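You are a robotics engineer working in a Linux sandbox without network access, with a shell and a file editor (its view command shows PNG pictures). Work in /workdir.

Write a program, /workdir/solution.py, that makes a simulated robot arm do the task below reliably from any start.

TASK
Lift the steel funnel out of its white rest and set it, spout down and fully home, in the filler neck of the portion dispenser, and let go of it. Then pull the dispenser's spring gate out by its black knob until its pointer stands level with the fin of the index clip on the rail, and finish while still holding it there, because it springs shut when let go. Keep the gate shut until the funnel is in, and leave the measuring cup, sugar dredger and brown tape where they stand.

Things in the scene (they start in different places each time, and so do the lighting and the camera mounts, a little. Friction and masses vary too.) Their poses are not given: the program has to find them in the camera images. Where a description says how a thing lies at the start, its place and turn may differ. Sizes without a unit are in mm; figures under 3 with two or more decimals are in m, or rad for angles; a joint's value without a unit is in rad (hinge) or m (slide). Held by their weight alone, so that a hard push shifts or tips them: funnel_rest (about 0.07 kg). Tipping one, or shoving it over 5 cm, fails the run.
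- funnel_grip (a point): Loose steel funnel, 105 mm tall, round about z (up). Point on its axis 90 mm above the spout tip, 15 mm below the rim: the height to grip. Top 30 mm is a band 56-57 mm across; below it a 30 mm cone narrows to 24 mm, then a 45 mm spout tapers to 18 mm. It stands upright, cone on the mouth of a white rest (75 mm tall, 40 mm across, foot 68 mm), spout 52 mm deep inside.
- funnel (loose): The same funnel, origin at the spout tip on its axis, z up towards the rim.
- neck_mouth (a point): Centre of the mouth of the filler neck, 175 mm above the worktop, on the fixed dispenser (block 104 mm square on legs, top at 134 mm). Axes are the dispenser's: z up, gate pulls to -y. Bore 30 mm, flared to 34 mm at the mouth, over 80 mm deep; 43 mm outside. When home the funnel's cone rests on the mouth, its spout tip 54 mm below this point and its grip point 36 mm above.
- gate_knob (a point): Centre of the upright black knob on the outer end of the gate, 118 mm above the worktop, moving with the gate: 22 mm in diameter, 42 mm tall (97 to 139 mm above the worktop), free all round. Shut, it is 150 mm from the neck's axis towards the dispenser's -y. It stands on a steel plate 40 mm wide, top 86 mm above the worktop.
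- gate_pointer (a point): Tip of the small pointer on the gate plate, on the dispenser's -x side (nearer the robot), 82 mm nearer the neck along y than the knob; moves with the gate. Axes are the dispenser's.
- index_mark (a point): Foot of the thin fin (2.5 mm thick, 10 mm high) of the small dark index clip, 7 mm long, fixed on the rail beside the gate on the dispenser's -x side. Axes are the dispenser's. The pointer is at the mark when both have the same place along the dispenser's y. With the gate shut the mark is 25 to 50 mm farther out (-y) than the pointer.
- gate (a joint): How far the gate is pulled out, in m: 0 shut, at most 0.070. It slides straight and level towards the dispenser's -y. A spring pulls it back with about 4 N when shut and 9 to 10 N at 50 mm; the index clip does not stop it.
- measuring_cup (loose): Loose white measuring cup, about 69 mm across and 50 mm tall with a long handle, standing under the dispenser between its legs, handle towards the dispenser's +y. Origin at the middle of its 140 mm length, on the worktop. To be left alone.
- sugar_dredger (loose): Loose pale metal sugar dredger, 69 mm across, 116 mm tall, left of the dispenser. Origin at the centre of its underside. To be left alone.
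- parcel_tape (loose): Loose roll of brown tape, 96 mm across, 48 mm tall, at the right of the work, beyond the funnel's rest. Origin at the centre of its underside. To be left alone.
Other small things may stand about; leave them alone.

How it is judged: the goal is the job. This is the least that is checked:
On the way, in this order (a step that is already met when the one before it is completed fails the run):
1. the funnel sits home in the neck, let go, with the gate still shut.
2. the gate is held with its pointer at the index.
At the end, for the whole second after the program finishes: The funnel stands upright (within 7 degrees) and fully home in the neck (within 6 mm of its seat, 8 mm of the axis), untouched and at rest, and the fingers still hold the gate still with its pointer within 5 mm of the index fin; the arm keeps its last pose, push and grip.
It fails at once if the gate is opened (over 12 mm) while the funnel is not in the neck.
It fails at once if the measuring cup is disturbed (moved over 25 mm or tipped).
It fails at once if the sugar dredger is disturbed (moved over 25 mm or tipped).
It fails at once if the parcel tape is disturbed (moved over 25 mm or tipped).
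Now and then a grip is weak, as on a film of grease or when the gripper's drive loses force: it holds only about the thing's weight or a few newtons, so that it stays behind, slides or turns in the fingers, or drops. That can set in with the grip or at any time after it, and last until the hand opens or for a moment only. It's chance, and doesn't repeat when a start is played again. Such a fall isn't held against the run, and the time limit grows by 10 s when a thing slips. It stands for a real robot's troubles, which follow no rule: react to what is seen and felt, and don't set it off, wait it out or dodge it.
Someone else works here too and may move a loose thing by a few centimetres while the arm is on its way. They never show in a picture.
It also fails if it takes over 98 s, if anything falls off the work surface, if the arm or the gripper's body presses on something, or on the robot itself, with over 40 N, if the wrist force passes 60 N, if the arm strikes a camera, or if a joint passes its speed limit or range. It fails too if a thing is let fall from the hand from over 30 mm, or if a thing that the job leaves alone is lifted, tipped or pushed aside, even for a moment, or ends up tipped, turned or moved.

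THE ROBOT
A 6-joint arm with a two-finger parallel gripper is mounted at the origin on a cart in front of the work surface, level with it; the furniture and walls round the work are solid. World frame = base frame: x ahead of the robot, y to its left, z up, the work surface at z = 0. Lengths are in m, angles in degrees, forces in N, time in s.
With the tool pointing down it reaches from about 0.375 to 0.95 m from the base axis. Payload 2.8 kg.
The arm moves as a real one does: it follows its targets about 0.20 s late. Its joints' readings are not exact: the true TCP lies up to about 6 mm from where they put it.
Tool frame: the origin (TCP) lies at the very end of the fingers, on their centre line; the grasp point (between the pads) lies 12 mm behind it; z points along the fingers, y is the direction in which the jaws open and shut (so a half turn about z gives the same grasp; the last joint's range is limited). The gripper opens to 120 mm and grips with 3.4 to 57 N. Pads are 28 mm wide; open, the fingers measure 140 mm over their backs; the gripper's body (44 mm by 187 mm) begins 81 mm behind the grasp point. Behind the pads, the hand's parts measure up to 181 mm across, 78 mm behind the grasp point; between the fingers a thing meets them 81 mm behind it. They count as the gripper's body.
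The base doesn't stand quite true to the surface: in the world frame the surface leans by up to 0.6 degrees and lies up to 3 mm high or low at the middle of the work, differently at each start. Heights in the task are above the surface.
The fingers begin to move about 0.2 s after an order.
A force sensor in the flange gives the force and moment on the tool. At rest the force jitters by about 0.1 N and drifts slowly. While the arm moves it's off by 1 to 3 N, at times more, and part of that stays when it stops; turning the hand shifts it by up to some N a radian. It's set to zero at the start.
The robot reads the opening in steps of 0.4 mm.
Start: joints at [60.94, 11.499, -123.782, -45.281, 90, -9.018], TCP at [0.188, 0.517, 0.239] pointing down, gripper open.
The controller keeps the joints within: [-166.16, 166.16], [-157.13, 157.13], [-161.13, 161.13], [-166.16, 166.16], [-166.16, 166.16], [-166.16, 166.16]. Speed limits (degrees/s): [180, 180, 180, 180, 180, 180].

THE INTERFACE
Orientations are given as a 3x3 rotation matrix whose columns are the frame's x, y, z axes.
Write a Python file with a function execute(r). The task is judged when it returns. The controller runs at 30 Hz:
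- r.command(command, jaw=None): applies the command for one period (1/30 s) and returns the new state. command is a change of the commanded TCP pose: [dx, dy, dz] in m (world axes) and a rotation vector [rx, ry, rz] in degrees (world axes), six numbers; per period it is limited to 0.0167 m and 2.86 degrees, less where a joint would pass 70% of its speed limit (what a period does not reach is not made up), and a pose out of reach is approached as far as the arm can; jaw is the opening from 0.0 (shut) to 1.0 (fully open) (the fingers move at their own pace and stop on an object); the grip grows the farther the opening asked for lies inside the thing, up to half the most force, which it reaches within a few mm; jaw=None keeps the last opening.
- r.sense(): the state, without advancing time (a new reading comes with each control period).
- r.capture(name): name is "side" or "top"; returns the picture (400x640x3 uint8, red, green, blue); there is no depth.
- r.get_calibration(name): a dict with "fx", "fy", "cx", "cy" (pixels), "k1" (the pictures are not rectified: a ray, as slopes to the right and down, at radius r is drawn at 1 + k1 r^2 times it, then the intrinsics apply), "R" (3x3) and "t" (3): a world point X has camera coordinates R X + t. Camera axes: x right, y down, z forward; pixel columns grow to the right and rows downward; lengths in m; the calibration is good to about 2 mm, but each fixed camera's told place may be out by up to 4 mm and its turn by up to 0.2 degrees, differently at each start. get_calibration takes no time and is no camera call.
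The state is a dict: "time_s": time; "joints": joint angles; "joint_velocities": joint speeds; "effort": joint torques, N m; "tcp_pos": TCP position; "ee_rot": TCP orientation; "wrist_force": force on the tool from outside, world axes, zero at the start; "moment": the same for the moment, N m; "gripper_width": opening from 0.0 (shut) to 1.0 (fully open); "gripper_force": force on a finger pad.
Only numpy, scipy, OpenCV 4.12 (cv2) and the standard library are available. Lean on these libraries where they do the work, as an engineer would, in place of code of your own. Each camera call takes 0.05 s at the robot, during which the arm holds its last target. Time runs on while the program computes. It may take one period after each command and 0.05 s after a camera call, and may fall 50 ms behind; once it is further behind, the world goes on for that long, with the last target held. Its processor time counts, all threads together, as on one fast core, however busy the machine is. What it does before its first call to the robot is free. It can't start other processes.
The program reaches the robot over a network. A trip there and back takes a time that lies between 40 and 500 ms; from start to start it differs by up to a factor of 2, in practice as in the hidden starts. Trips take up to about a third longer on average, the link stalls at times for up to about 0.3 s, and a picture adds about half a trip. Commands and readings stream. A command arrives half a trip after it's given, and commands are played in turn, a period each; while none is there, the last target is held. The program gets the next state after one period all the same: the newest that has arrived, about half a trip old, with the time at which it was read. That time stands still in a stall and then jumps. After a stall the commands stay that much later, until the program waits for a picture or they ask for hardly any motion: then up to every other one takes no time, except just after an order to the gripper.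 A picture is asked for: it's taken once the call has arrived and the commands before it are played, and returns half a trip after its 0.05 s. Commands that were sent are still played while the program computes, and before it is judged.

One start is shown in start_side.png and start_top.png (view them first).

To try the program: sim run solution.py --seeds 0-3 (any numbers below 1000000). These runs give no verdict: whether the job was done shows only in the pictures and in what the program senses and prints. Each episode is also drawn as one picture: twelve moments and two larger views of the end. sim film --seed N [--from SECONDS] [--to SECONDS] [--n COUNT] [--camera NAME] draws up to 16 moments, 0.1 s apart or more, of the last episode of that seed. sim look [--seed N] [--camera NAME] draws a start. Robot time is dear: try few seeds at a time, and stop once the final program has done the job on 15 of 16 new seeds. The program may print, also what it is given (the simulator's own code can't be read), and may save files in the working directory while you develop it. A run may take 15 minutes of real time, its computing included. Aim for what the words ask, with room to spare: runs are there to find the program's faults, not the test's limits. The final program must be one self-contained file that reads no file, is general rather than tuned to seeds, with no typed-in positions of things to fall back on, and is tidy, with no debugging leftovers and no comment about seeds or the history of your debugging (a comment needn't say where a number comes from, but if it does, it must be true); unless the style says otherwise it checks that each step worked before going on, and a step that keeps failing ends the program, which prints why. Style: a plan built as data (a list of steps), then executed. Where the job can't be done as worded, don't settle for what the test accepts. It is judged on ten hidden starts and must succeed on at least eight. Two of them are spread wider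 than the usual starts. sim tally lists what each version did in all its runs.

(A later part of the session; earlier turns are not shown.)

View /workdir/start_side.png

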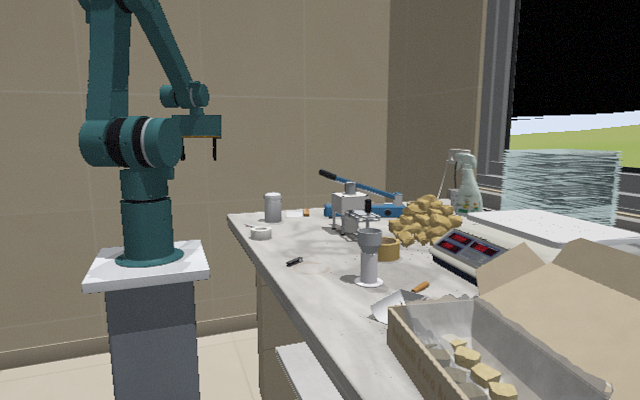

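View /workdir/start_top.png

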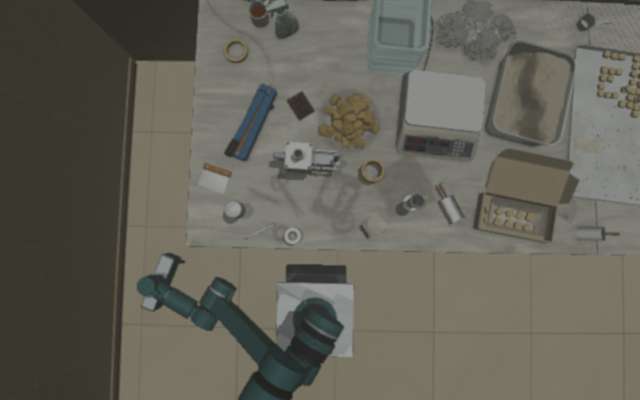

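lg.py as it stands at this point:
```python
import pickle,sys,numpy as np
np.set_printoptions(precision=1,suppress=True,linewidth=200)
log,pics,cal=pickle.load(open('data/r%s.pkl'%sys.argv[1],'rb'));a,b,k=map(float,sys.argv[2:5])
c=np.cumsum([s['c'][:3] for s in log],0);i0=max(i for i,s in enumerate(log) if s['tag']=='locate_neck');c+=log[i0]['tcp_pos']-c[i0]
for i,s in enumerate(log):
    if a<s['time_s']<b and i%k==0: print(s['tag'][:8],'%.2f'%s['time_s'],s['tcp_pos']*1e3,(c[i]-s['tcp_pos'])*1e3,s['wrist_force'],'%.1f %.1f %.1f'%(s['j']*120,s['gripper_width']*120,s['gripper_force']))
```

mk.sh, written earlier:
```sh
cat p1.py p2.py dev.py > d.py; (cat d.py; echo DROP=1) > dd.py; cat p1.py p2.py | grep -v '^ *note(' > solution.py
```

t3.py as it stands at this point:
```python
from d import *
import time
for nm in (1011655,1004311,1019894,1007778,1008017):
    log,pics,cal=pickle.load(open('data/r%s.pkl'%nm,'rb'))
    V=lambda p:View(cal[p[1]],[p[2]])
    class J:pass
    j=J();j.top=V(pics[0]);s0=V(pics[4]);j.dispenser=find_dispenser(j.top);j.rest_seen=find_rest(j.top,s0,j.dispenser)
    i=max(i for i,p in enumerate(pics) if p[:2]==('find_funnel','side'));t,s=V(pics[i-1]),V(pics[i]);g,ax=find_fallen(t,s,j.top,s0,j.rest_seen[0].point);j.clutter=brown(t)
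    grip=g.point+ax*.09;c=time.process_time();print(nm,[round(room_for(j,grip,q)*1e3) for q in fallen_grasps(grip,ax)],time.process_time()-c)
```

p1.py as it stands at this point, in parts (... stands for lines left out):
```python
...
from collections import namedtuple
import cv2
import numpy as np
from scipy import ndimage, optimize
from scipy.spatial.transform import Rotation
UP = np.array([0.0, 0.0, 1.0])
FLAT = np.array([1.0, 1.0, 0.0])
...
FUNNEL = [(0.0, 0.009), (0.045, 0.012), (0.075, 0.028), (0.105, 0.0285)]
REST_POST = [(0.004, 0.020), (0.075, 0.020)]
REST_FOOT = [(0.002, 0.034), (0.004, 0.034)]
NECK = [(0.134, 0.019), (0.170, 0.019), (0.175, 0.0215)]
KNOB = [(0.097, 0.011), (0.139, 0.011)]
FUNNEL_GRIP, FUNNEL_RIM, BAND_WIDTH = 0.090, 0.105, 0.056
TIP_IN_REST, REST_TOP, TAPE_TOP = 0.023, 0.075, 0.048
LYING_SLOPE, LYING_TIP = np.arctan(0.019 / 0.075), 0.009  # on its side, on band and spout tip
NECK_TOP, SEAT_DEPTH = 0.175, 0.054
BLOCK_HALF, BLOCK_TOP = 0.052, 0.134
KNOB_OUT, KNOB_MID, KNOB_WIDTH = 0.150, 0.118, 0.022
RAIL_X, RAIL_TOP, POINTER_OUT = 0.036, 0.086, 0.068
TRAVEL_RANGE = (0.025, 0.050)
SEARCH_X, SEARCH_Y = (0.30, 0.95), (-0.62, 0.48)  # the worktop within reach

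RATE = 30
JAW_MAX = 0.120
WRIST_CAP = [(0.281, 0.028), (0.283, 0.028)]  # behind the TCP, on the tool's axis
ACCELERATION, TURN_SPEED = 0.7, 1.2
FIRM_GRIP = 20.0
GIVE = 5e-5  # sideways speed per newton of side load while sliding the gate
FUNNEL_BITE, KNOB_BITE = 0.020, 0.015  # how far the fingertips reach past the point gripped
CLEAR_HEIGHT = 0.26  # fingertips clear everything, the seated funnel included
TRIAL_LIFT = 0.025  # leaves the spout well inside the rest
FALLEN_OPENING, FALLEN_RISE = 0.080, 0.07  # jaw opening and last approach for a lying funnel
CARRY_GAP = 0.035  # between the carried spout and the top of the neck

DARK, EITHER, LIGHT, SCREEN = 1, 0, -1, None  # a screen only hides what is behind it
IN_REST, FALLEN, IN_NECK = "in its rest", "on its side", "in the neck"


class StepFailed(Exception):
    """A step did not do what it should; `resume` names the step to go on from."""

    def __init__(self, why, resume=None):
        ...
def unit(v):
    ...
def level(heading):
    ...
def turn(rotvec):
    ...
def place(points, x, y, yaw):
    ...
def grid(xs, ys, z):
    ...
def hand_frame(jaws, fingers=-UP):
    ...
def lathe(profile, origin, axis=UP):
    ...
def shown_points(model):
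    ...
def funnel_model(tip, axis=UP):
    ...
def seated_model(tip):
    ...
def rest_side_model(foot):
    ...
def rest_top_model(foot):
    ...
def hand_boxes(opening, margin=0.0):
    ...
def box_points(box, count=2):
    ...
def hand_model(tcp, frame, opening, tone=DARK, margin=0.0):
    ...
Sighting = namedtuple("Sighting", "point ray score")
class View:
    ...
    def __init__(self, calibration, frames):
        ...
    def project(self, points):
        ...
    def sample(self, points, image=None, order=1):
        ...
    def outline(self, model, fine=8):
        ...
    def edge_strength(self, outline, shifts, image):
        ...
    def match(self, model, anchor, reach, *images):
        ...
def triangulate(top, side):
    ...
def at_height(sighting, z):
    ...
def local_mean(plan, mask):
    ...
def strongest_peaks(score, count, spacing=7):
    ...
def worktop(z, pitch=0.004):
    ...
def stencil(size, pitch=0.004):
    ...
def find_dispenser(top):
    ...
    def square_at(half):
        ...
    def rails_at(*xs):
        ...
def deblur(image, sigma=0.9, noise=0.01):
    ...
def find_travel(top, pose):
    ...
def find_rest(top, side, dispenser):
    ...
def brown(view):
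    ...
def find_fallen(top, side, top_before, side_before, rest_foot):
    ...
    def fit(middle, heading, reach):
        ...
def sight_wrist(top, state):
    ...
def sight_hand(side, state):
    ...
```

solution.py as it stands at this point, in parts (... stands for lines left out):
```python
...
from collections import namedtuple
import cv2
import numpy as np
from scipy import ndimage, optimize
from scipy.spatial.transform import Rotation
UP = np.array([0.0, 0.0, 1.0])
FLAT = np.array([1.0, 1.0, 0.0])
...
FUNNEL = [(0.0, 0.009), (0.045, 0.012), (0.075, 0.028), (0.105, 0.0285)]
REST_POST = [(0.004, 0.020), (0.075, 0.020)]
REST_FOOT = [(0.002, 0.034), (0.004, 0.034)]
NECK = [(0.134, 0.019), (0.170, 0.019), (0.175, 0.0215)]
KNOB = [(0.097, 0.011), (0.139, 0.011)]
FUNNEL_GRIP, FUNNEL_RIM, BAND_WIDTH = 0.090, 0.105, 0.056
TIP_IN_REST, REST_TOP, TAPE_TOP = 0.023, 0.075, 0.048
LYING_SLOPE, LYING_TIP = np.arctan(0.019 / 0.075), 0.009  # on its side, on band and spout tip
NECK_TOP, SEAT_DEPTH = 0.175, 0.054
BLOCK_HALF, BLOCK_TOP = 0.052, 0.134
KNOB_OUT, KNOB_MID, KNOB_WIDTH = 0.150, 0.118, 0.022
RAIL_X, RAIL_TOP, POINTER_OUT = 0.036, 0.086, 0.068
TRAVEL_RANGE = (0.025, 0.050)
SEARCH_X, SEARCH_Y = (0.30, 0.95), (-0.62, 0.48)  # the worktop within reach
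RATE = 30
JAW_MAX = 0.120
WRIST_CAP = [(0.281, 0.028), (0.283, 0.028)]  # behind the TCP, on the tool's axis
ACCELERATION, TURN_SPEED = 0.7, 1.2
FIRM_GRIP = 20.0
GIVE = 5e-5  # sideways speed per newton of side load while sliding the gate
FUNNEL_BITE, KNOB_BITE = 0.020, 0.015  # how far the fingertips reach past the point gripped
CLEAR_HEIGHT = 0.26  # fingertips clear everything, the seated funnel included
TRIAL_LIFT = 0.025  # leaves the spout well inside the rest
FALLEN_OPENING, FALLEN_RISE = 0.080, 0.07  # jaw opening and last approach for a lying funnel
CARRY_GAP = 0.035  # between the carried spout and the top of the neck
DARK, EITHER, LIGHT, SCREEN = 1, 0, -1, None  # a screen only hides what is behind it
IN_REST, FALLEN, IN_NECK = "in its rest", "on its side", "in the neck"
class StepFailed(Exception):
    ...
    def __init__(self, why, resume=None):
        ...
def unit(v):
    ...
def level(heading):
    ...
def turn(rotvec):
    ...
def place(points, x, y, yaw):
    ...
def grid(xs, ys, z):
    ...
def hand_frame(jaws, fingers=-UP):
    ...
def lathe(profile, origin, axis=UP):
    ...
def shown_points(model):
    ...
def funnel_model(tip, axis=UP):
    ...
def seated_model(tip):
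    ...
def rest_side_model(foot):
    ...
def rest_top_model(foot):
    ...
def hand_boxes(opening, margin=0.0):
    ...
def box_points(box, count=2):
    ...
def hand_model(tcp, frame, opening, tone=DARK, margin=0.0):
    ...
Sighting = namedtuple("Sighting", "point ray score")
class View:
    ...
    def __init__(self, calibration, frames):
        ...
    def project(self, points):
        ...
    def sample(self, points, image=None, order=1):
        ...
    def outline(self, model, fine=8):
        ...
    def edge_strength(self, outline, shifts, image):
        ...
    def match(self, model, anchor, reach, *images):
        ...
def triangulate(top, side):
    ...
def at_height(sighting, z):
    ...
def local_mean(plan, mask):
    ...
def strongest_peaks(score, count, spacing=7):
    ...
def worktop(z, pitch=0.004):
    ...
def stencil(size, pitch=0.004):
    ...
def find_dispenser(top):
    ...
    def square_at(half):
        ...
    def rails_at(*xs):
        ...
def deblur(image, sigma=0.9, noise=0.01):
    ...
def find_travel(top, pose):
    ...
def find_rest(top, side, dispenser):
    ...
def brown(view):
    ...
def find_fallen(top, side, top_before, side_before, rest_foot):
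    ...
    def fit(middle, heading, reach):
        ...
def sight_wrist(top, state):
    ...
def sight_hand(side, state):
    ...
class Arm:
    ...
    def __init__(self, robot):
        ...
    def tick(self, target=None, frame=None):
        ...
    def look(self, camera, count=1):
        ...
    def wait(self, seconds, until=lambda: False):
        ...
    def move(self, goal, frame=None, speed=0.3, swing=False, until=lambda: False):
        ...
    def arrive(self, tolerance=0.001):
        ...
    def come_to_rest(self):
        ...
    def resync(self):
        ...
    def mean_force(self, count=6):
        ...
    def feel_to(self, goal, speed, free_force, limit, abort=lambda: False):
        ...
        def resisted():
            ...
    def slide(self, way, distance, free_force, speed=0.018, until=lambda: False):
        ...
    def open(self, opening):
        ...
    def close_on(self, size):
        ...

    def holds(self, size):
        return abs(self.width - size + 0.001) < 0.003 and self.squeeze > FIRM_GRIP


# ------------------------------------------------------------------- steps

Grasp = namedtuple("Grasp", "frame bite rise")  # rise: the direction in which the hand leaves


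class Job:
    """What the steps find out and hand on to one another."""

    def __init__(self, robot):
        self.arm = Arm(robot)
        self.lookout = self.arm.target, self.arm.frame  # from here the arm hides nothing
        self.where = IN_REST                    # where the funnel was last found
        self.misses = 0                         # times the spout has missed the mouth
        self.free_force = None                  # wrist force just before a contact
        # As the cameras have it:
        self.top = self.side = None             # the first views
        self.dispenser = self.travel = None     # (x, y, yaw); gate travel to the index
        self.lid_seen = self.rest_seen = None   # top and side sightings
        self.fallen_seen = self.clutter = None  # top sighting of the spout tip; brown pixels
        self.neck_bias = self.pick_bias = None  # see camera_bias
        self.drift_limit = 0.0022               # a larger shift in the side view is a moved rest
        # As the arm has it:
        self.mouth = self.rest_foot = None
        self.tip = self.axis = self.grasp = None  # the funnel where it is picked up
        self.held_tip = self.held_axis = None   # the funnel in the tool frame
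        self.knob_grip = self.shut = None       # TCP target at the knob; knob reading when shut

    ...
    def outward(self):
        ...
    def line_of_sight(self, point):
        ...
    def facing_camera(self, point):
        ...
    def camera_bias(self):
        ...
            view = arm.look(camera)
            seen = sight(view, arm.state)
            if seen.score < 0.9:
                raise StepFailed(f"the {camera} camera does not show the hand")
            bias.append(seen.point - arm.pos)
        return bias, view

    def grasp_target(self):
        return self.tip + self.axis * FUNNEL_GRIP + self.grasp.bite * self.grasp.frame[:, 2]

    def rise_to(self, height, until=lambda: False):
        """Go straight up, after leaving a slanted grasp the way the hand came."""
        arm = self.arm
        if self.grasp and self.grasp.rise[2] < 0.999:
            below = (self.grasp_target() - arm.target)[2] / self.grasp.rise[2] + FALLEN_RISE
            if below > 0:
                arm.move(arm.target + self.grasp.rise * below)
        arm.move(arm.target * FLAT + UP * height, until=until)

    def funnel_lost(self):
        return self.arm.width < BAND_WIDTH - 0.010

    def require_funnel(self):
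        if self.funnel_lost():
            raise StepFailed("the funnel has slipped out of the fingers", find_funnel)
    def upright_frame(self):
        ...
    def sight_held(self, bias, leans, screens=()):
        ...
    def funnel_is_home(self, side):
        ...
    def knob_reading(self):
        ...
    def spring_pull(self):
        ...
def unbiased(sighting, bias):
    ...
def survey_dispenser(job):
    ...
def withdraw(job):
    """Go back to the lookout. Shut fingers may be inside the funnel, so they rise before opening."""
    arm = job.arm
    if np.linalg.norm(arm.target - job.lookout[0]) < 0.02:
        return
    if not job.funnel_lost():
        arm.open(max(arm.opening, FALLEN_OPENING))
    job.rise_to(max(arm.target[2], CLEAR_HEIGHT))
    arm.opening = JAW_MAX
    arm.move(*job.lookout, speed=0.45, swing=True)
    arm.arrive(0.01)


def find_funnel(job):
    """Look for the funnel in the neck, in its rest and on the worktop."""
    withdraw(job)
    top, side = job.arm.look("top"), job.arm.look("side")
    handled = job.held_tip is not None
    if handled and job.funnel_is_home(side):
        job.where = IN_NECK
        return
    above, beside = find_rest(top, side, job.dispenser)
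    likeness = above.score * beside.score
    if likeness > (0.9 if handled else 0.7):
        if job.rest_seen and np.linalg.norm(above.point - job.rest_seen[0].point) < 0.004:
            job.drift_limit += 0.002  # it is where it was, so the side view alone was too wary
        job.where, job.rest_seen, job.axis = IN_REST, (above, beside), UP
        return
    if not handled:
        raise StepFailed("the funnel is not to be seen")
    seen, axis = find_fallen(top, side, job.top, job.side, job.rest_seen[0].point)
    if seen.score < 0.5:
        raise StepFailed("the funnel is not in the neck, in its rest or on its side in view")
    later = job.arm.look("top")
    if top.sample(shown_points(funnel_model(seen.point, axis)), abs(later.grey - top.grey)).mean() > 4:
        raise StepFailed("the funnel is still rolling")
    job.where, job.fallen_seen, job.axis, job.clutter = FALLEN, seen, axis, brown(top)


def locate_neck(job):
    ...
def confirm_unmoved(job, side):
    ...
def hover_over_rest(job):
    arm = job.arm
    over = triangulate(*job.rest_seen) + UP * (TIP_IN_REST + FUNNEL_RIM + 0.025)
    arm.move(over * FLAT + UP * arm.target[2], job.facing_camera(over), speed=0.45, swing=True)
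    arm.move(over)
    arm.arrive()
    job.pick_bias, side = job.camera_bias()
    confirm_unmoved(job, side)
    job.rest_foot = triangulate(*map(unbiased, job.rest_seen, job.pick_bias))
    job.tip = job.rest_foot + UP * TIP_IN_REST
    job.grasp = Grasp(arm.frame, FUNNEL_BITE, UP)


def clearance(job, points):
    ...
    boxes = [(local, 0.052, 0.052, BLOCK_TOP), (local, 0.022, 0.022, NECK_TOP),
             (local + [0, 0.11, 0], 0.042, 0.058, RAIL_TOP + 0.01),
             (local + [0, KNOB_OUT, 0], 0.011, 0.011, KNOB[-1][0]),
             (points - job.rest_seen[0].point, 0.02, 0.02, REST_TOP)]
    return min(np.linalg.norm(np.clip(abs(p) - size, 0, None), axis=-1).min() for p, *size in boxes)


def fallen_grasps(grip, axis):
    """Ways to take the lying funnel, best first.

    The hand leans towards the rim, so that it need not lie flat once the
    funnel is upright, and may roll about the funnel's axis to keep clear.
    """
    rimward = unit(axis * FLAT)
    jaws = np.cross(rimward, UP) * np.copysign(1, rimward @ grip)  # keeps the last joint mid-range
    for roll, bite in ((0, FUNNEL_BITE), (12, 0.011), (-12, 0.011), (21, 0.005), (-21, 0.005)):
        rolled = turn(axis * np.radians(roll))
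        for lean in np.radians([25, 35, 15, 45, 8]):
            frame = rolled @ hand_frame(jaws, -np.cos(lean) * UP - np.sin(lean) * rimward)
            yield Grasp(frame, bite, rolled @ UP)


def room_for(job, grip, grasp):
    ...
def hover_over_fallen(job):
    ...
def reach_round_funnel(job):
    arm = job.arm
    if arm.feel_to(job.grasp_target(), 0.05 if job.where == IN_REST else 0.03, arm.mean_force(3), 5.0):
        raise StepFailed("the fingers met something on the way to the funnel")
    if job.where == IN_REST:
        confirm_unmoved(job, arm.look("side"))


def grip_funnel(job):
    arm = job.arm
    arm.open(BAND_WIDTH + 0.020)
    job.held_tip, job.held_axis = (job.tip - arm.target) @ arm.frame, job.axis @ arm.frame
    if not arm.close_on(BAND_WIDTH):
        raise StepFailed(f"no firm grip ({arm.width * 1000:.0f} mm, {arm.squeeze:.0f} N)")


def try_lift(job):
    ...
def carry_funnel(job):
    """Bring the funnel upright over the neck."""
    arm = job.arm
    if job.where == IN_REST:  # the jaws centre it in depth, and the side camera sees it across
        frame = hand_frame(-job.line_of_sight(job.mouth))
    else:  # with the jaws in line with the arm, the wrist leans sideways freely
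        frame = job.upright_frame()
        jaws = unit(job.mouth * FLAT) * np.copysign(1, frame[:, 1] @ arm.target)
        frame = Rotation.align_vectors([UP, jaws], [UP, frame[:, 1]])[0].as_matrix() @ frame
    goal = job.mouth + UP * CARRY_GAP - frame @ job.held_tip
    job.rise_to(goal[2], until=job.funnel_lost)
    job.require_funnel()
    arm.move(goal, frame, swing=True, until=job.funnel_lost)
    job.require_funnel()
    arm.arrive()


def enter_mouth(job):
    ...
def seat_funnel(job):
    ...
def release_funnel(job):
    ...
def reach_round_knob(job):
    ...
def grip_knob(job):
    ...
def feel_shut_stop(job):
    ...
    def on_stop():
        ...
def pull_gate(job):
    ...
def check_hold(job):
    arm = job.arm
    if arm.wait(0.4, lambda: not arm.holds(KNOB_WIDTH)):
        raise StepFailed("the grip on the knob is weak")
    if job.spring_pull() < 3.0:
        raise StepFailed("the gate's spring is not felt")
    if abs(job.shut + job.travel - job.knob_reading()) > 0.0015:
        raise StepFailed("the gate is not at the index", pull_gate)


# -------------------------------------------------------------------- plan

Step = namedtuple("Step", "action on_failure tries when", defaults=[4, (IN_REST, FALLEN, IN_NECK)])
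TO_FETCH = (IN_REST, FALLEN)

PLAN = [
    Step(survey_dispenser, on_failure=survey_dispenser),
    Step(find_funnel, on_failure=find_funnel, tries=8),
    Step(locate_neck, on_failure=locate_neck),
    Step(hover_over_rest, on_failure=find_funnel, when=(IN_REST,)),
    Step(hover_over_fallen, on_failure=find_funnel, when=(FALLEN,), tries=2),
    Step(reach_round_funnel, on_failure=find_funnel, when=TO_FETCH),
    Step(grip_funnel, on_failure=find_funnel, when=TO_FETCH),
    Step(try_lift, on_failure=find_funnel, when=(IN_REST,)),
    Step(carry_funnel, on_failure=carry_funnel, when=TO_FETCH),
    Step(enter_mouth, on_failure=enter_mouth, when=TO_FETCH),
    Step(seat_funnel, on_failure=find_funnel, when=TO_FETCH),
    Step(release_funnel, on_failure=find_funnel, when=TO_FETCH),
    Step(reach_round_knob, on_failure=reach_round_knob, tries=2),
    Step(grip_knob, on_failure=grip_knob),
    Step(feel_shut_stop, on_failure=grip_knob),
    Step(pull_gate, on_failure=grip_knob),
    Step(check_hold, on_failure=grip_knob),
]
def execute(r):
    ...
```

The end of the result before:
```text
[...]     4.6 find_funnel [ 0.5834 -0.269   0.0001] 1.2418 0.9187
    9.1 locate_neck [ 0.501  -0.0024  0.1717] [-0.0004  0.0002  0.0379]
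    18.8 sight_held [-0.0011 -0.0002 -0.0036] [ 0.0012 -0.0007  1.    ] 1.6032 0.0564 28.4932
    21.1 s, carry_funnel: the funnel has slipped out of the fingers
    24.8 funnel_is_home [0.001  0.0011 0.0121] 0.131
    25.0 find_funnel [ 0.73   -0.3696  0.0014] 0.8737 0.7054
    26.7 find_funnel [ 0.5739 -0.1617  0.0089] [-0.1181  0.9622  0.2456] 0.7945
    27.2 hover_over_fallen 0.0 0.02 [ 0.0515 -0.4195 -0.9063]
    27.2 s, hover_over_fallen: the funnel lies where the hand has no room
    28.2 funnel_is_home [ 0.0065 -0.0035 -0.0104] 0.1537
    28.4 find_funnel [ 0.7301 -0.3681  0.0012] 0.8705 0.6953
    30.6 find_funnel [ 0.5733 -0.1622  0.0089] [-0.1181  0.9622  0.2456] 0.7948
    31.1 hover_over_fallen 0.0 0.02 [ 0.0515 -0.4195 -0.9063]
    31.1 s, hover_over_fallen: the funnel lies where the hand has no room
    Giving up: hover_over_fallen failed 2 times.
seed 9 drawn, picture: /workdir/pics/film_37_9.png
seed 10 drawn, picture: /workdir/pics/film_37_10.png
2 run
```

```bash
cd /workdir; sed -i 's/(1011655,1004311,1019894,1007778,1008017)/(1011655,1004311)/' t3.py; cat >> t3.py <<'E'
    rim=unit(ax*FLAT);jaws=np.cross(rim,UP)
    for op,h,bites in((.072,.09,(.012,.005)),(.04,.02,(.005,))):
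      for roll in(0,12,-12,21,-21,30,-30):
        o=[]
        for lean in np.radians([25,15,8,0,-15,-30,-45]):
            R=turn(ax*np.radians(roll));F=R@hand_frame(jaws,-np.cos(lean)*UP-np.sin(lean)*rim)
            hand=np.vstack([box_points(b,10) for b in hand_boxes(op,.002)]);hand=g.point+ax*h+(hand+UP*bites[-1])@F.T
            o.append((round(clearance(j,np.vstack([hand+R@UP*d for d in(0,.02,.04,.07)]))*1e3),round(hand[:,2].min()*1e3)))
        print(op,roll,o)
E
python3 t3.py
```

```text
1011655 [0, 0, 0, 0, 0, 0, 0, 0, 0, 0, 0, 0, 0, 0, 0, 0, 0, 0, 0, 0, 0, 0, 0, 0, 0] 0.10685590399999967
0.072 0 [(0, 19), (0, 21), (0, 22), (0, 24), (0, 21), (0, 19), (0, 17)]
0.072 12 [(0, 10), (0, 12), (0, 13), (0, 15), (0, 12), (0, 9), (0, 8)]
0.072 -12 [(0, 10), (0, 12), (0, 13), (0, 15), (0, 12), (0, 9), (0, 8)]
0.072 21 [(0, 4), (0, 6), (0, 7), (0, 8), (0, 5), (0, 3), (0, 2)]
0.072 -21 [(0, 4), (0, 6), (0, 7), (0, 8), (0, 5), (0, 3), (0, 2)]
0.072 30 [(0, -2), (0, 0), (0, 1), (0, 2), (0, -1), (0, -3), (0, -4)]
0.072 -30 [(0, -2), (0, 0), (0, 1), (0, 2), (0, -1), (0, -3), (0, -4)]
0.04 0 [(0, 2), (8, 4), (19, 5), (33, 7), (34, 4), (10, 1), (0, 0)]
0.04 12 [(5, -4), (23, -2), (33, -1), (45, 1), (34, -2), (11, -5), (0, -6)]
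0.04 -12 [(0, -4), (5, -2), (15, -1), (28, 1), (36, -2), (12, -5), (0, -6)]
0.04 21 [(13, -8), (33, -6), (44, -5), (55, -4), (34, -6), (9, -9), (0, -10)]
0.04 -21 [(0, -8), (2, -6), (13, -5), (26, -4), (40, -6), (16, -9), (0, -10)]
0.04 30 [(19, -11), (39, -10), (51, -8), (0, -8), (0, -10), (0, -12), (0, -14)]
0.04 -30 [(0, -11), (0, -10), (9, -8), (24, -8), (38, -10), (18, -12), (0, -14)]
1004311 [0, 0, 0, 0, 0, 0, 0, 0, 0, 0, 0, 0, 0, 0, 0, 0, 0, 0, 0, 0, 0, 0, 0, 0, 0] 0.11483860599999929
0.072 0 [(0, 19), (0, 21), (0, 22), (0, 24), (0, 21), (0, 18), (0, 17)]
0.072 12 [(0, 10), (0, 12), (0, 13), (0, 15), (0, 12), (0, 9), (0, 8)]
0.072 -12 [(0, 10), (0, 12), (0, 13), (0, 15), (0, 12), (0, 9), (0, 8)]
0.072 21 [(0, 4), (0, 5), (0, 7), (0, 8), (0, 5), (0, 3), (0, 1)]
0.072 -21 [(0, 4), (0, 5), (0, 7), (0, 8), (0, 5), (0, 3), (0, 1)]
0.072 30 [(0, -2), (0, 0), (0, 1), (0, 2), (0, -1), (0, -3), (0, -4)]
0.072 -30 [(0, -2), (0, 0), (0, 1), (0, 2), (0, -1), (0, -3), (0, -4)]
0.04 0 [(0, 2), (0, 4), (0, 5), (0, 7), (0, 4), (12, 1), (8, 0)]
0.04 12 [(1, -4), (7, -2), (7, -1), (8, 1), (15, -2), (19, -5), (9, -6)]
0.04 -12 [(0, -4), (0, -2), (0, -1), (0, 1), (0, -2), (3, -5), (6, -6)]
0.04 21 [(9, -8), (19, -6), (19, -5), (19, -4), (20, -7), (21, -9), (10, -10)]
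0.04 -21 [(0, -8), (0, -6), (0, -5), (0, -4), (0, -7), (0, -9), (0, -10)]
0.04 30 [(18, -11), (20, -10), (20, -8), (20, -8), (21, -10), (0, -12), (0, -14)]
0.04 -30 [(0, -11), (0, -10), (0, -8), (0, -8), (0, -10), (0, -12), (0, -14)]
```

```bash
cd /workdir; python3 - <<'E'
def rep(s,a,b):
    assert s.count(a)==1,a
    return s.replace(a,b)
s=open('p2.py').read()
a=s.index("def fallen_grasps");b=s.index("def grip_funnel")
s=s[:a]+'''def lying_grasp(job, tip, hold, shifts=np.zeros((1, 3))):
    """(room, frame) of the best way to take the lying funnel, allowing for `shifts` of the hand."""
    grip = tip + job.axis * hold.along
    rimward = unit(job.axis * FLAT)
    jaws = np.cross(rimward, UP) * np.copysign(1, rimward @ job.fallen_seen.point)  # last joint mid-range
    hand = np.vstack([box_points(box, 8) for box in hand_boxes(hold.opening, 0.002)]) + UP * hold.bite
    options = []
    for lean in np.radians(hold.leans):
        frame = hand_frame(jaws, -np.cos(lean) * UP - np.sin(lean) * rimward)
        swept = (grip + hand @ frame.T + shifts[:, None]).reshape(-1, 3)
        options.append((min(clearance(job, swept), AMPLE_ROOM), frame))
    return max(options, key=lambda option: option[0])


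def plan_drag(job, tip):
    """The shortest level drag by the spout that frees the band: (shift, frame)."""
    funnel = shown_points(funnel_model(tip, job.axis))
    for length in (0.05, 0.08, 0.11, 0.14):
        for swerve in np.radians([0, 25, -25, 50, -50, 75, -75, 100, -100]):
            shift = -length * turn(UP * swerve) @ unit(job.axis * FLAT)
            way = np.linspace(0, 1, 5)[:, None] * shift
            if (tip + shift)[0] < SEARCH_X[0] + 0.08:
                continue
            if clearance(job, (funnel + way[1:, None]).reshape(-1, 3)) < LEAST_ROOM:
                continue
            room, frame = lying_grasp(job, tip, BY_SPOUT, way)
            if room >= LEAST_ROOM and lying_grasp(job, tip + shift, BY_BAND)[0] >= AMPLE_ROOM:
                return shift, frame
    raise StepFailed("the funnel lies where the hand has no room")


def hover_over_fallen(job):
    arm = job.arm
    tip = at_height(job.fallen_seen, LYING_TIP)
    room, frame = lying_grasp(job, tip, BY_BAND)
    job.drag = plan_drag(job, tip) if room < LEAST_ROOM else None
    note(room, job.drag)
    arm.move(tip * FLAT + UP * CLEAR_HEIGHT, hand_frame(frame[:, 1]), speed=0.45, swing=True)
    arm.arrive()
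    job.pick_bias, _ = job.camera_bias()
    known = np.array([job.rest_foot, job.mouth - UP * NECK_TOP])
    floor = np.average(known[:, 2], weights=1 / np.linalg.norm(known - tip, axis=1))
    job.tip = at_height(unbiased(job.fallen_seen, job.pick_bias[0]), floor + LYING_TIP)


def lower_over(job, hold, frame):
    """Bring the open hand to just above the lying funnel; return the TCP target of the grip."""
    arm = job.arm
    grip = job.grip_target(hold, frame)
    arm.opening = hold.opening
    arm.move(grip * FLAT + UP * arm.target[2], frame)
    if arm.feel_to(grip + UP * (hold.width + 0.012), 0.15, arm.mean_force(), 8.0):
        raise StepFailed("the hand met something above the funnel")
    return grip


def drag_funnel_clear(job):
    if job.drag is None:
        return
    arm = job.arm
    shift, frame = job.drag
    grip = lower_over(job, BY_SPOUT, frame)
    if arm.feel_to(grip, 0.02, arm.mean_force(3), 4.0):
        raise StepFailed("the fingers met something on the way to the spout")
    if not arm.close_on(BY_SPOUT.width):
        raise StepFailed("no firm grip on the spout")
    if arm.feel_to(grip + shift + UP * 0.002, 0.08, arm.mean_force(3), 5.0) or not arm.holds(BY_SPOUT.width):
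        arm.open(BY_SPOUT.opening)
        raise StepFailed("the funnel did not come along")
    arm.open(BY_SPOUT.opening)
    arm.move(arm.target * FLAT + UP * (NECK_TOP + 0.02))
    job.tip = job.tip + shift
    job.fallen_seen = job.fallen_seen._replace(point=job.fallen_seen.point + shift)


def lower_over_fallen(job):
    _, frame = lying_grasp(job, at_height(job.fallen_seen, LYING_TIP), BY_BAND)
    lower_over(job, BY_BAND, frame)


def reach_round_funnel(job):
    arm = job.arm
    speed = 0.05 if job.where == IN_REST else 0.03
    if arm.feel_to(job.grip_target(BY_BAND, arm.frame), speed, arm.mean_force(3), 5.0):
        raise StepFailed("the fingers met something on the way to the funnel")
    if job.where == IN_REST:
        confirm_unmoved(job, arm.look("side"))


'''+s[b:]
s=rep(s,'''Grasp = namedtuple("Grasp", "frame bite rise")  # rise: the direction in which the hand leaves


''','')
s=rep(s,"    job.grasp = Grasp(arm.frame, FUNNEL_BITE, UP)\n","")
a=s.index("    def grasp_target");b=s.index("    def funnel_lost")
s=s[:a]+'''    def grip_target(self, hold, frame):
        return self.tip + self.axis * hold.along + frame[:, 2] * hold.bite

'''+s[b:]
s=rep(s,"    job.rise_to(max(arm.target[2], CLEAR_HEIGHT))","    arm.move(arm.target * FLAT + UP * max(arm.target[2], CLEAR_HEIGHT))")
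s=rep(s,"    job.rise_to(goal[2], until=job.funnel_lost)","    arm.move(arm.target * FLAT + UP * goal[2], until=job.funnel_lost)")
s=rep(s,"self.tip = self.axis = self.grasp = None  # the funnel where it is picked up","self.tip = self.axis = None             # the funnel where it is picked up\n        self.drag = None                        # see plan_drag")
s=rep(s,"FALLEN_OPENING","BY_BAND.opening")
open('p2.py','w').write(s)
s=open('p1.py').read()
s=rep(s,"FALLEN_OPENING, FALLEN_RISE = 0.080, 0.07  # jaw opening and last approach for a lying funnel","LEAST_ROOM, AMPLE_ROOM = 0.003, 0.012  # round the hand when it takes a lying funnel")
s=rep(s,"FUNNEL_BITE, KNOB_BITE = 0.020, 0.015  # how far the fingertips reach past the point gripped","KNOB_BITE = 0.015  # a bite is how far the fingertips reach past the point gripped")
s=rep(s,"\nDARK, EITHER,",'''
# Holds on the funnel. If it lies on its side the hand leans towards the rim (degrees, best
# first), so that the hand need not lie flat once the funnel is upright.
Hold = namedtuple("Hold", "along width opening bite leans")
BY_BAND = Hold(FUNNEL_GRIP, BAND_WIDTH, 0.080, 0.020, (25, 35, 15, 45, 8))
BY_SPOUT = Hold(0.022, 0.021, 0.040, 0.003, (0, -15, -28))

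DARK, EITHER,''')
open('p1.py','w').write(s)
E
sh mk.sh; python3 - <<'E'
s=open('/workdir/t3.py').read()
s=s[:s.index("    grip=g.point")]+"    j.axis=ax;j.fallen_seen=g;c=time.process_time();print(lying_grasp(j,g.point,BY_BAND)[0],plan_drag(j,g.point),time.process_time()-c)\n"
open('/workdir/t3.py','w').write(s)
E
python3 t3.py && sim run dd.py --seeds 9-10 | grep -v -e camera_bias -e confirm_un
```

```text
0.0 (array([-0.1034, -0.0376,  0.    ]), array([[ 0.342 ,  0.9397, -0.    ],
       [ 0.9397, -0.342 , -0.    ],
       [-0.    ,  0.    , -1.    ]])) 0.15479304199999966
0.0 (array([ 0.0923, -0.0599,  0.    ]), array([[ 0.1076, -0.9925, -0.0572],
       [-0.8764, -0.1219,  0.466 ],
       [-0.4695,  0.    , -0.8829]])) 0.1527920079999987
seed 9: stopped at 98.01 s: out of time (98.01 s, 8.04 s of it while the program computed)
  peaks (forces smoothed over 0.04 s; joint_speed as a share of its limit): {'wrist_N': 25.11, 'joint_speed': 0.54}
  printed:
    data/r1011655.pkl
    3.6 survey_dispenser [0.5098 0.1197 0.2431] 0.028 [-0.0076  0.0021 -0.0022] 1.7207
    4.7 find_funnel [ 0.529  -0.224  -0.0003] 1.1635 1.4616
    8.7 locate_neck [0.5037 0.1181 0.1684] [0.0007 0.0003 0.0353]
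    18.6 sight_held [-0.0014  0.0001 -0.0024] [ 0.0006 -0.0007  1.    ] 1.8466 0.0561 28.4808
    20.8 s, carry_funnel: the funnel has slipped out of the fingers
    24.4 funnel_is_home [ 0.0137 -0.0048 -0.0038] 0.1463
    24.5 find_funnel [ 0.6719 -0.2293 -0.002 ] 0.9752 0.6846
    26.3 find_funnel [ 0.5543 -0.1465  0.0087] [0.3474 0.905  0.2456] 1.7346
    26.9 hover_over_fallen 0.0 (array([-0.1324, -0.0456,  0.    ]), array([[ 0.3584,  0.9336, -0.    ],
           [ 0.9336, -0.3584, -0.    ],
           [-0.    ,  0.    , -1.    ]]))
    39.5 s, reach_round_funnel: the fingers met something on the way to the funnel
    44.4 funnel_is_home [0.0021 0.001  0.0144] 0.1503
    44.6 find_funnel [ 0.6714 -0.2288 -0.0021] 0.9687 0.6831
    45.7 find_funnel [ 0.5543 -0.1465  0.0087] [0.3474 0.905  0.2456] 1.7488
    46.3 hover_over_fallen 0.0 (array([-0.1324, -0.0456,  0.    ]), array([[ 0.3584,  0.9336, -0.    ],
           [ 0.9336, -0.3584, -0.    ],
           [-0.    ,  0.    , -1.    ]]))
    59.3 s, reach_round_funnel: the fingers met something on the way to the funnel
    64.3 funnel_is_home [ 0.0042 -0.0011  0.0022] 0.1614
    64.5 find_funnel [ 0.544  -0.0462 -0.0003] 0.7228 1.1704
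    66.2 find_funnel [ 0.5537 -0.1465  0.0091] [0.3631 0.8988 0.2456] 1.7562
    66.8 hover_over_fallen 0.0 (array([-0.1331, -0.0433,  0.    ]), array([[ 0.3746,  0.9272, -0.    ],
           [ 0.9272, -0.3746, -0.    ],
           [-0.    ,  0.    , -1.    ]]))
    79.1 s, reach_round_funnel: the fingers met something on the way to the funnel
    84.0 funnel_is_home [ 0.0019 -0.0015 -0.0078] 0.1654
    84.2 find_funnel [ 0.5445 -0.0456 -0.0002] 0.726 1.1776
    85.7 find_funnel [ 0.5532 -0.1465  0.0091] [0.3631 0.8988 0.2456] 1.7657
    86.3 hover_over_fallen 0.0 (array([ 0.0376, -0.0706,  0.    ]), array([[ 0.3746,  0.9272, -0.    ],
           [ 0.9272, -0.3746, -0.    ],
           [-0.    ,  0.    , -1.    ]]))
seed 10: stopped at 38.31 s: the force at the wrist passed 60 N (38.31 s, 2.33 s of it while the program computed)
  peaks (forces smoothed over 0.04 s; joint_speed as a share of its limit): {'wrist_N': 60.77, 'joint_speed': 0.49}
  printed:
    data/r1004311.pkl
    3.4 survey_dispenser [ 0.5037  0.0008 -0.2037] 0.0475 [-0.0014  0.0008  0.0023] 1.2903
    4.6 find_funnel [ 0.5834 -0.269   0.0001] 1.2375 0.9059
    9.1 locate_neck [ 0.501  -0.0024  0.1717] [-0.0004  0.0002  0.0379]
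    18.7 sight_held [ 0.0001 -0.0008 -0.0032] [ 0.0026 -0.0016  1.    ] 1.5823 0.0564 28.4898
    21.1 s, carry_funnel: the funnel has slipped out of the fingers
    24.8 funnel_is_home [ 0.0097 -0.0032  0.0021] 0.1353
    24.9 find_funnel [ 0.73   -0.3696  0.0014] 0.8765 0.7065
    26.2 find_funnel [ 0.5741 -0.1624  0.0089] [-0.1516  0.9574  0.2456] 0.7765
    26.8 hover_over_fallen 0.0 (array([ 0.0943, -0.0567,  0.    ]), array([[ 0.1381, -0.9877, -0.0734],
           [-0.8721, -0.1564,  0.4637],
           [-0.4695,  0.    , -0.8829]]))
seed 9 drawn, picture: /workdir/pics/film_39_9.png
seed 10 drawn, picture: /workdir/pics/film_39_10.png
2 run
```

```bash
cd /workdir; python3 - <<'E'
s=open('p2.py').read()
a="    Step(reach_round_funnel,"
s=s.replace(a,"    Step(drag_funnel_clear, on_failure=find_funnel, when=(FALLEN,), tries=2),\n    Step(lower_over_fallen, on_failure=find_funnel, when=(FALLEN,), tries=2),\n"+a)
s=s.replace("likeness = above.score * beside.score","likeness = above.score ** 2 * beside.score").replace("(0.9 if handled else 0.7)","(0.85 if handled else 0.7)")
open('p2.py','w').write(s)
E
sh mk.sh; sed -n '/^PLAN/,/^]/p' solution.py; sim run dd.py --seeds 9-10 | grep -v -e camera_bias -e confirm_un
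```

```text
PLAN = [
    Step(survey_dispenser, on_failure=survey_dispenser),
    Step(find_funnel, on_failure=find_funnel, tries=8),
    Step(locate_neck, on_failure=locate_neck),
    Step(hover_over_rest, on_failure=find_funnel, when=(IN_REST,)),
    Step(hover_over_fallen, on_failure=find_funnel, when=(FALLEN,), tries=2),
    Step(drag_funnel_clear, on_failure=find_funnel, when=(FALLEN,), tries=2),
    Step(lower_over_fallen, on_failure=find_funnel, when=(FALLEN,), tries=2),
    Step(reach_round_funnel, on_failure=find_funnel, when=TO_FETCH),
    Step(grip_funnel, on_failure=find_funnel, when=TO_FETCH),
    Step(try_lift, on_failure=find_funnel, when=(IN_REST,)),
    Step(carry_funnel, on_failure=carry_funnel, when=TO_FETCH),
    Step(enter_mouth, on_failure=enter_mouth, when=TO_FETCH),
    Step(seat_funnel, on_failure=find_funnel, when=TO_FETCH),
    Step(release_funnel, on_failure=find_funnel, when=TO_FETCH),
    Step(reach_round_knob, on_failure=reach_round_knob, tries=2),
    Step(grip_knob, on_failure=grip_knob),
    Step(feel_shut_stop, on_failure=grip_knob),
    Step(pull_gate, on_failure=grip_knob),
    Step(check_hold, on_failure=grip_knob),
]
seed 9: ran (54.97 s, 6.58 s of it while the program computed)
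  peaks (forces smoothed over 0.04 s; joint_speed as a share of its limit): {'wrist_N': 2.1, 'joint_speed': 0.54}
  printed:
    data/r1011655.pkl
    3.4 survey_dispenser [0.5098 0.1197 0.2431] 0.028 [-0.0076  0.0021 -0.0022] 1.7207
    4.6 find_funnel [ 0.5295 -0.224  -0.0002] 1.1679 1.4541
    8.7 locate_neck [0.5037 0.1181 0.1684] [0.0007 0.0003 0.0353]
    18.6 sight_held [-0.0014  0.0001 -0.0024] [ 0.0007 -0.0008  1.    ] 1.8282 0.0561 28.4783
    20.8 s, carry_funnel: the funnel has slipped out of the fingers
    24.4 funnel_is_home [-0.0046  0.0013 -0.0009] 0.1757
    24.5 find_funnel [ 0.6719 -0.2288 -0.002 ] 0.9798 0.6815
    26.4 find_funnel [ 0.5537 -0.1465  0.0091] [0.3631 0.8988 0.2456] 1.8047
    26.9 hover_over_fallen 0.0 (array([-0.1331, -0.0433,  0.    ]), array([[ 0.3746,  0.9272, -0.    ],
           [ 0.9272, -0.3746, -0.    ],
           [-0.    ,  0.    , -1.    ]]))
    41.1 s, drag_funnel_clear: the funnel did not come along
    46.4 funnel_is_home [ 0.0039 -0.0025 -0.0108] 0.1761
    46.5 find_funnel [ 0.6719 -0.2293 -0.002 ] 0.9788 0.6877
    48.3 find_funnel [ 0.5897 -0.0659  0.0085] [0.3315 0.9109 0.2456] 2.0069
    48.7 s, hover_over_fallen: the funnel lies where the hand has no room
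    49.8 funnel_is_home [ 0.007  -0.0025 -0.0021] 0.1601
    50.0 find_funnel [ 0.6719 -0.2293 -0.002 ] 0.971 0.6922
    51.4 find_funnel [ 0.5902 -0.0654  0.009 ] [0.3315 0.9109 0.2456] 2.0037
    52.0 s, hover_over_fallen: the funnel lies where the hand has no room
    Giving up: hover_over_fallen failed 2 times.
seed 10: stopped at 48.30 s: the arm or the gripper's body pressed on something with over 40 N (arm wrist1 on dispenser_c22) (48.3 s, 2.52 s of it while the program computed)
  peaks (forces smoothed over 0.04 s; joint_speed as a share of its limit): {'wrist_N': 1.86, 'joint_speed': 0.49}
  printed:
    data/r1004311.pkl
    3.3 survey_dispenser [ 0.5037  0.0008 -0.2037] 0.0475 [-0.0014  0.0008  0.0023] 1.2903
    4.5 find_funnel [ 0.5834 -0.269   0.0001] 1.2403 0.9077
    8.9 locate_neck [ 0.5009 -0.0025  0.1717] [-0.      0.0001  0.0379]
    18.7 sight_held [-0.0008 -0.0004 -0.0036] [ 0.0021 -0.0014  1.    ] 1.6089 0.0564 28.4921
    21.0 s, carry_funnel: the funnel has slipped out of the fingers
    24.7 funnel_is_home [ 0.0037 -0.0016 -0.0023] 0.1433
    24.9 find_funnel [ 0.73   -0.3696  0.0014] 0.8699 0.7136
    26.4 find_funnel [ 0.5741 -0.1618  0.0089] [-0.1516  0.9574  0.2456] 0.7769
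    27.0 hover_over_fallen 0.0 (array([ 0.0943, -0.0567,  0.    ]), array([[ 0.1381, -0.9877, -0.0734],
           [-0.8721, -0.1564,  0.4637],
           [-0.4695,  0.    , -0.8829]]))
seed 9 drawn, picture: /workdir/pics/film_41_9.png
seed 10 drawn, picture: /workdir/pics/film_41_10.png
2 run
```

```bash
cd /workdir; python3 lg.py 1011655 35 42 5; sim film --seed 9 --from 36.5 --to 41 --n 6 --camera side; cat > fk.py <<'E'
import pickle,numpy as np
from scipy.optimize import least_squares
L=sum([pickle.load(open('data/r%d.pkl'%n,'rb'))[0][::10] for n in(1007778,1008017,1014368)],[])
q=np.radians([s['joints'] for s in L]);p=np.array([s['tcp_pos'] for s in L]);z=np.array([s['ee_rot'][:,2] for s in L])
rad=np.c_[np.cos(q[:,0]),np.sin(q[:,0]),0*q[:,0]];tan=np.cross([0,0,1],rad);U=np.array([0,0,1.]);ln=np.cross(z,tan);ln/=np.linalg.norm(ln,axis=1)[:,None];print(ln[0],rad[0])
for sg in(1,-1):
  def f(x):
    a=q[:,1:2]+x[6];b=a+sg*q[:,2:3]+x[7]
    return (x[0]*U+x[1]*(np.sin(a)*rad+np.cos(a)*U)+x[2]*(np.sin(b)*rad+np.cos(b)*U)+x[3]*tan+x[4]*ln+x[5]*z-p).ravel()
  r=least_squares(f,[.3,.4,.4,.1,.18,.24,0,0]);print(r.x.round(4),r.cost)
E
python3 fk.py
```

View /workdir/pics/film_41_10.png

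```text
drag_fun 35.05 [ 556.2 -128.6   32.4] [-0.1 -0.3 -9.9] [ 0.2 -0.9 -0. ] 40.0 40.0 0.0
drag_fun 35.22 [ 556.3 -128.7   29.1] [ -0.1  -0.2 -10. ] [-0.6 -0.3  0.4] 40.0 40.0 0.0
drag_fun 35.37 [ 556.3 -128.7   26.1] [ -0.1  -0.2 -10.3] [-0.4 -0.6  0.1] 40.0 40.0 0.0
drag_fun 35.55 [ 556.3 -128.7   22.7] [ -0.2  -0.2 -10.2] [-0.5 -0.3 -0.3] 40.0 40.0 0.0
drag_fun 35.70 [ 556.3 -128.7   19.8] [ -0.1  -0.2 -10.7] [-0.2  0.3  0.1] 40.0 40.0 0.0
drag_fun 35.87 [ 556.3 -128.7   16.6] [-0.1 -0.2 -9.5] [-1.4 -0.1 -0.4] 40.0 40.0 0.0
drag_fun 36.05 [ 556.3 -128.7   12.9] [-0.1 -0.2 -5.8] [-0.1 -0.8  0.4] 40.0 40.0 0.0
drag_fun 36.21 [ 556.3 -128.7    9.8] [-0.1 -0.2 -2.6] [-0.2  0.  -0.1] 40.0 40.0 0.0
drag_fun 36.38 [ 556.2 -128.6    7.5] [ 0.  -0.3 -0.4] [-0.5  0.   1.1] 38.0 40.0 0.0
drag_fun 36.45 [ 556.3 -128.6    7.4] [-0.1 -0.3 -0.2] [-1.1 -0.5  1. ] 33.0 40.0 0.0
drag_fun 36.71 [ 556.3 -128.7    7.2] [-0.1 -0.2 -0.1] [-1.  -0.1  0.7] 28.0 40.0 0.0
drag_fun 36.88 [ 556.3 -128.7    7.2] [-0.1 -0.2 -0. ] [-0.9 -0.   0.8] 23.0 40.0 0.0
drag_fun 37.05 [ 556.3 -128.7    7.2] [-0.1 -0.2 -0. ] [-0.5  0.1  0.7] 18.0 38.1 0.0
drag_fun 37.23 [ 556.2 -128.6    7.1] [-0.1 -0.3 -0. ] [-0.7  0.3  0.7] 13.0 33.3 0.0
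drag_fun 37.39 [ 556.3 -128.6    7.1] [-0.1 -0.3 -0. ] [-0.6  0.3  1.1] 9.0 28.0 0.0
drag_fun 37.55 [ 556.3 -128.7    7.2] [-0.2 -0.2 -0.1] [-0.5 -0.   0.7] 9.0 23.5 0.1
drag_fun 37.72 [ 556.3 -128.6    7.2] [-0.1 -0.3 -0. ] [-0.4  0.3  0.8] 9.0 21.3 27.6
drag_fun 37.87 [ 556.4 -128.6    7.2] [-6.  -2.2  0. ] [-0.  -0.1  0.1] 9.0 15.3 0.0
drag_fun 38.01 [ 556.2 -128.6    7.2] [-18.6  -6.3   0.3] [ 0.2 -0.   0.1] 9.0 9.7 0.0
drag_fun 38.19 [ 556.3 -128.7    7.2] [-31.3 -10.4   0.4] [-0.2  0.3  0. ] 9.0 9.0 0.0
drag_fun 38.39 [ 556.6 -129.     7.5] [-44.3 -14.2   0.3] [-0.1  0.5 -0.5] 9.0 9.0 0.0
drag_fun 38.54 [ 550.5 -132.2    7. ] [-50.8 -15.    1. ] [ 0.5 -0.3 -1.2] 9.0 9.0 0.0
drag_fun 38.69 [ 536.7 -134.8    4.5] [-49.7 -16.6   3.7] [-0.5  0.2 -0.5] 9.0 9.0 0.0
drag_fun 38.89 [ 522.3 -140.     6.6] [-48.  -15.5   1.7] [ 0.1  0.8 -0.3] 9.0 9.0 0.0
drag_fun 39.04 [ 511.1 -143.8    7.5] [-49.5 -15.8   1. ] [ 0.3 -0.4  0.3] 9.0 9.0 0.0
drag_fun 39.20 [ 499.1 -147.7    8. ] [-50.2 -16.    0.8] [ 0.4  0.3 -0.8] 9.0 9.0 0.0
drag_fun 39.36 [ 487.1 -151.7    8.2] [-50.8 -16.2   0.7] [ 0.4  0.3 -0. ] 9.0 9.0 0.0
drag_fun 39.55 [ 472.6 -156.5    8.7] [-48.6 -15.3   0.4] [-0.4  0.2 -0.2] 9.0 9.0 0.0
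drag_fun 39.71 [ 461.  -160.6    9.6] [-38.  -11.5  -0.4] [-0.   0.3 -0.8] 9.0 9.0 0.0
drag_fun 39.86 [ 450.2 -164.7   10.8] [-27.2  -7.4  -1.7] [-0.1  0.1 -0.5] 9.0 9.0 0.0
drag_fun 40.03 [ 436.8 -169.1   10.9] [-13.8  -3.1  -1.8] [-0.7  0.   0.1] 9.0 9.0 0.0
drag_fun 40.21 [ 426.  -171.7    9.6] [-2.9 -0.4 -0.5] [-0.7  0.2 -0.1] 9.0 9.0 0.0
drag_fun 40.33 [ 424.1 -172.2    9.4] [-1.1  0.1 -0.3] [-0.4 -0.1 -0.1] 9.0 9.0 0.0
drag_fun 40.52 [ 423.4 -172.2    9.3] [-0.4  0.  -0.2] [ 0.1 -0.3  0.2] 40.0 9.0 0.0
drag_fun 40.68 [ 423.2 -172.2    9.2] [-0.2  0.  -0.1] [ 0.2 -0.   0.3] 40.0 9.0 0.0
drag_fun 40.87 [ 423.1 -172.2    9.2] [-0.1  0.  -0. ] [ 0.3 -0.1 -0.5] 40.0 9.0 0.0
drag_fun 41.03 [ 423.1 -172.2    9.2] [-0.  0. -0.] [ 0.1 -0.3 -0.1] 40.0 30.6 0.0
find_fun 41.23 [ 423.  -172.2    9.1] [-0.   0.   1.3] [ 0.6 -0.6 -0.1] 40.0 40.0 0.0
find_fun 41.38 [ 423.  -172.2    9.1] [-0.   0.1 21. ] [ 0.4 -0.5  0.2] 40.0 40.0 0.0
find_fun 41.53 [ 423.1 -172.2    9.2] [-0.   0.1 65.7] [ 0.4 -0.4 -0.2] 40.0 40.0 0.0
find_fun 41.72 [ 421.7 -171.5   10.9] [  1.3  -0.6 113.9] [-1.1  0.1 -2.4] 40.0 40.0 0.0
find_fun 41.88 [ 421.9 -171.6   31.5] [  1.1  -0.6 143.3] [-0.6 -0.5 -1. ] 40.0 40.0 0.0
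picture: /workdir/pics/part_2_9.png
[ 0.48564706  0.87410036 -0.00977231] [0.48567025 0.8741421  0.        ]
[ 0.3503  0.6725  0.3595  0.0861  0.2053  0.2431  1.377  -0.5904] 0.13629805944726517
[ 0.3299  0.4193  0.369   0.0862  0.2     0.2401 -0.      0.    ] 8.690212021919282e-20
```

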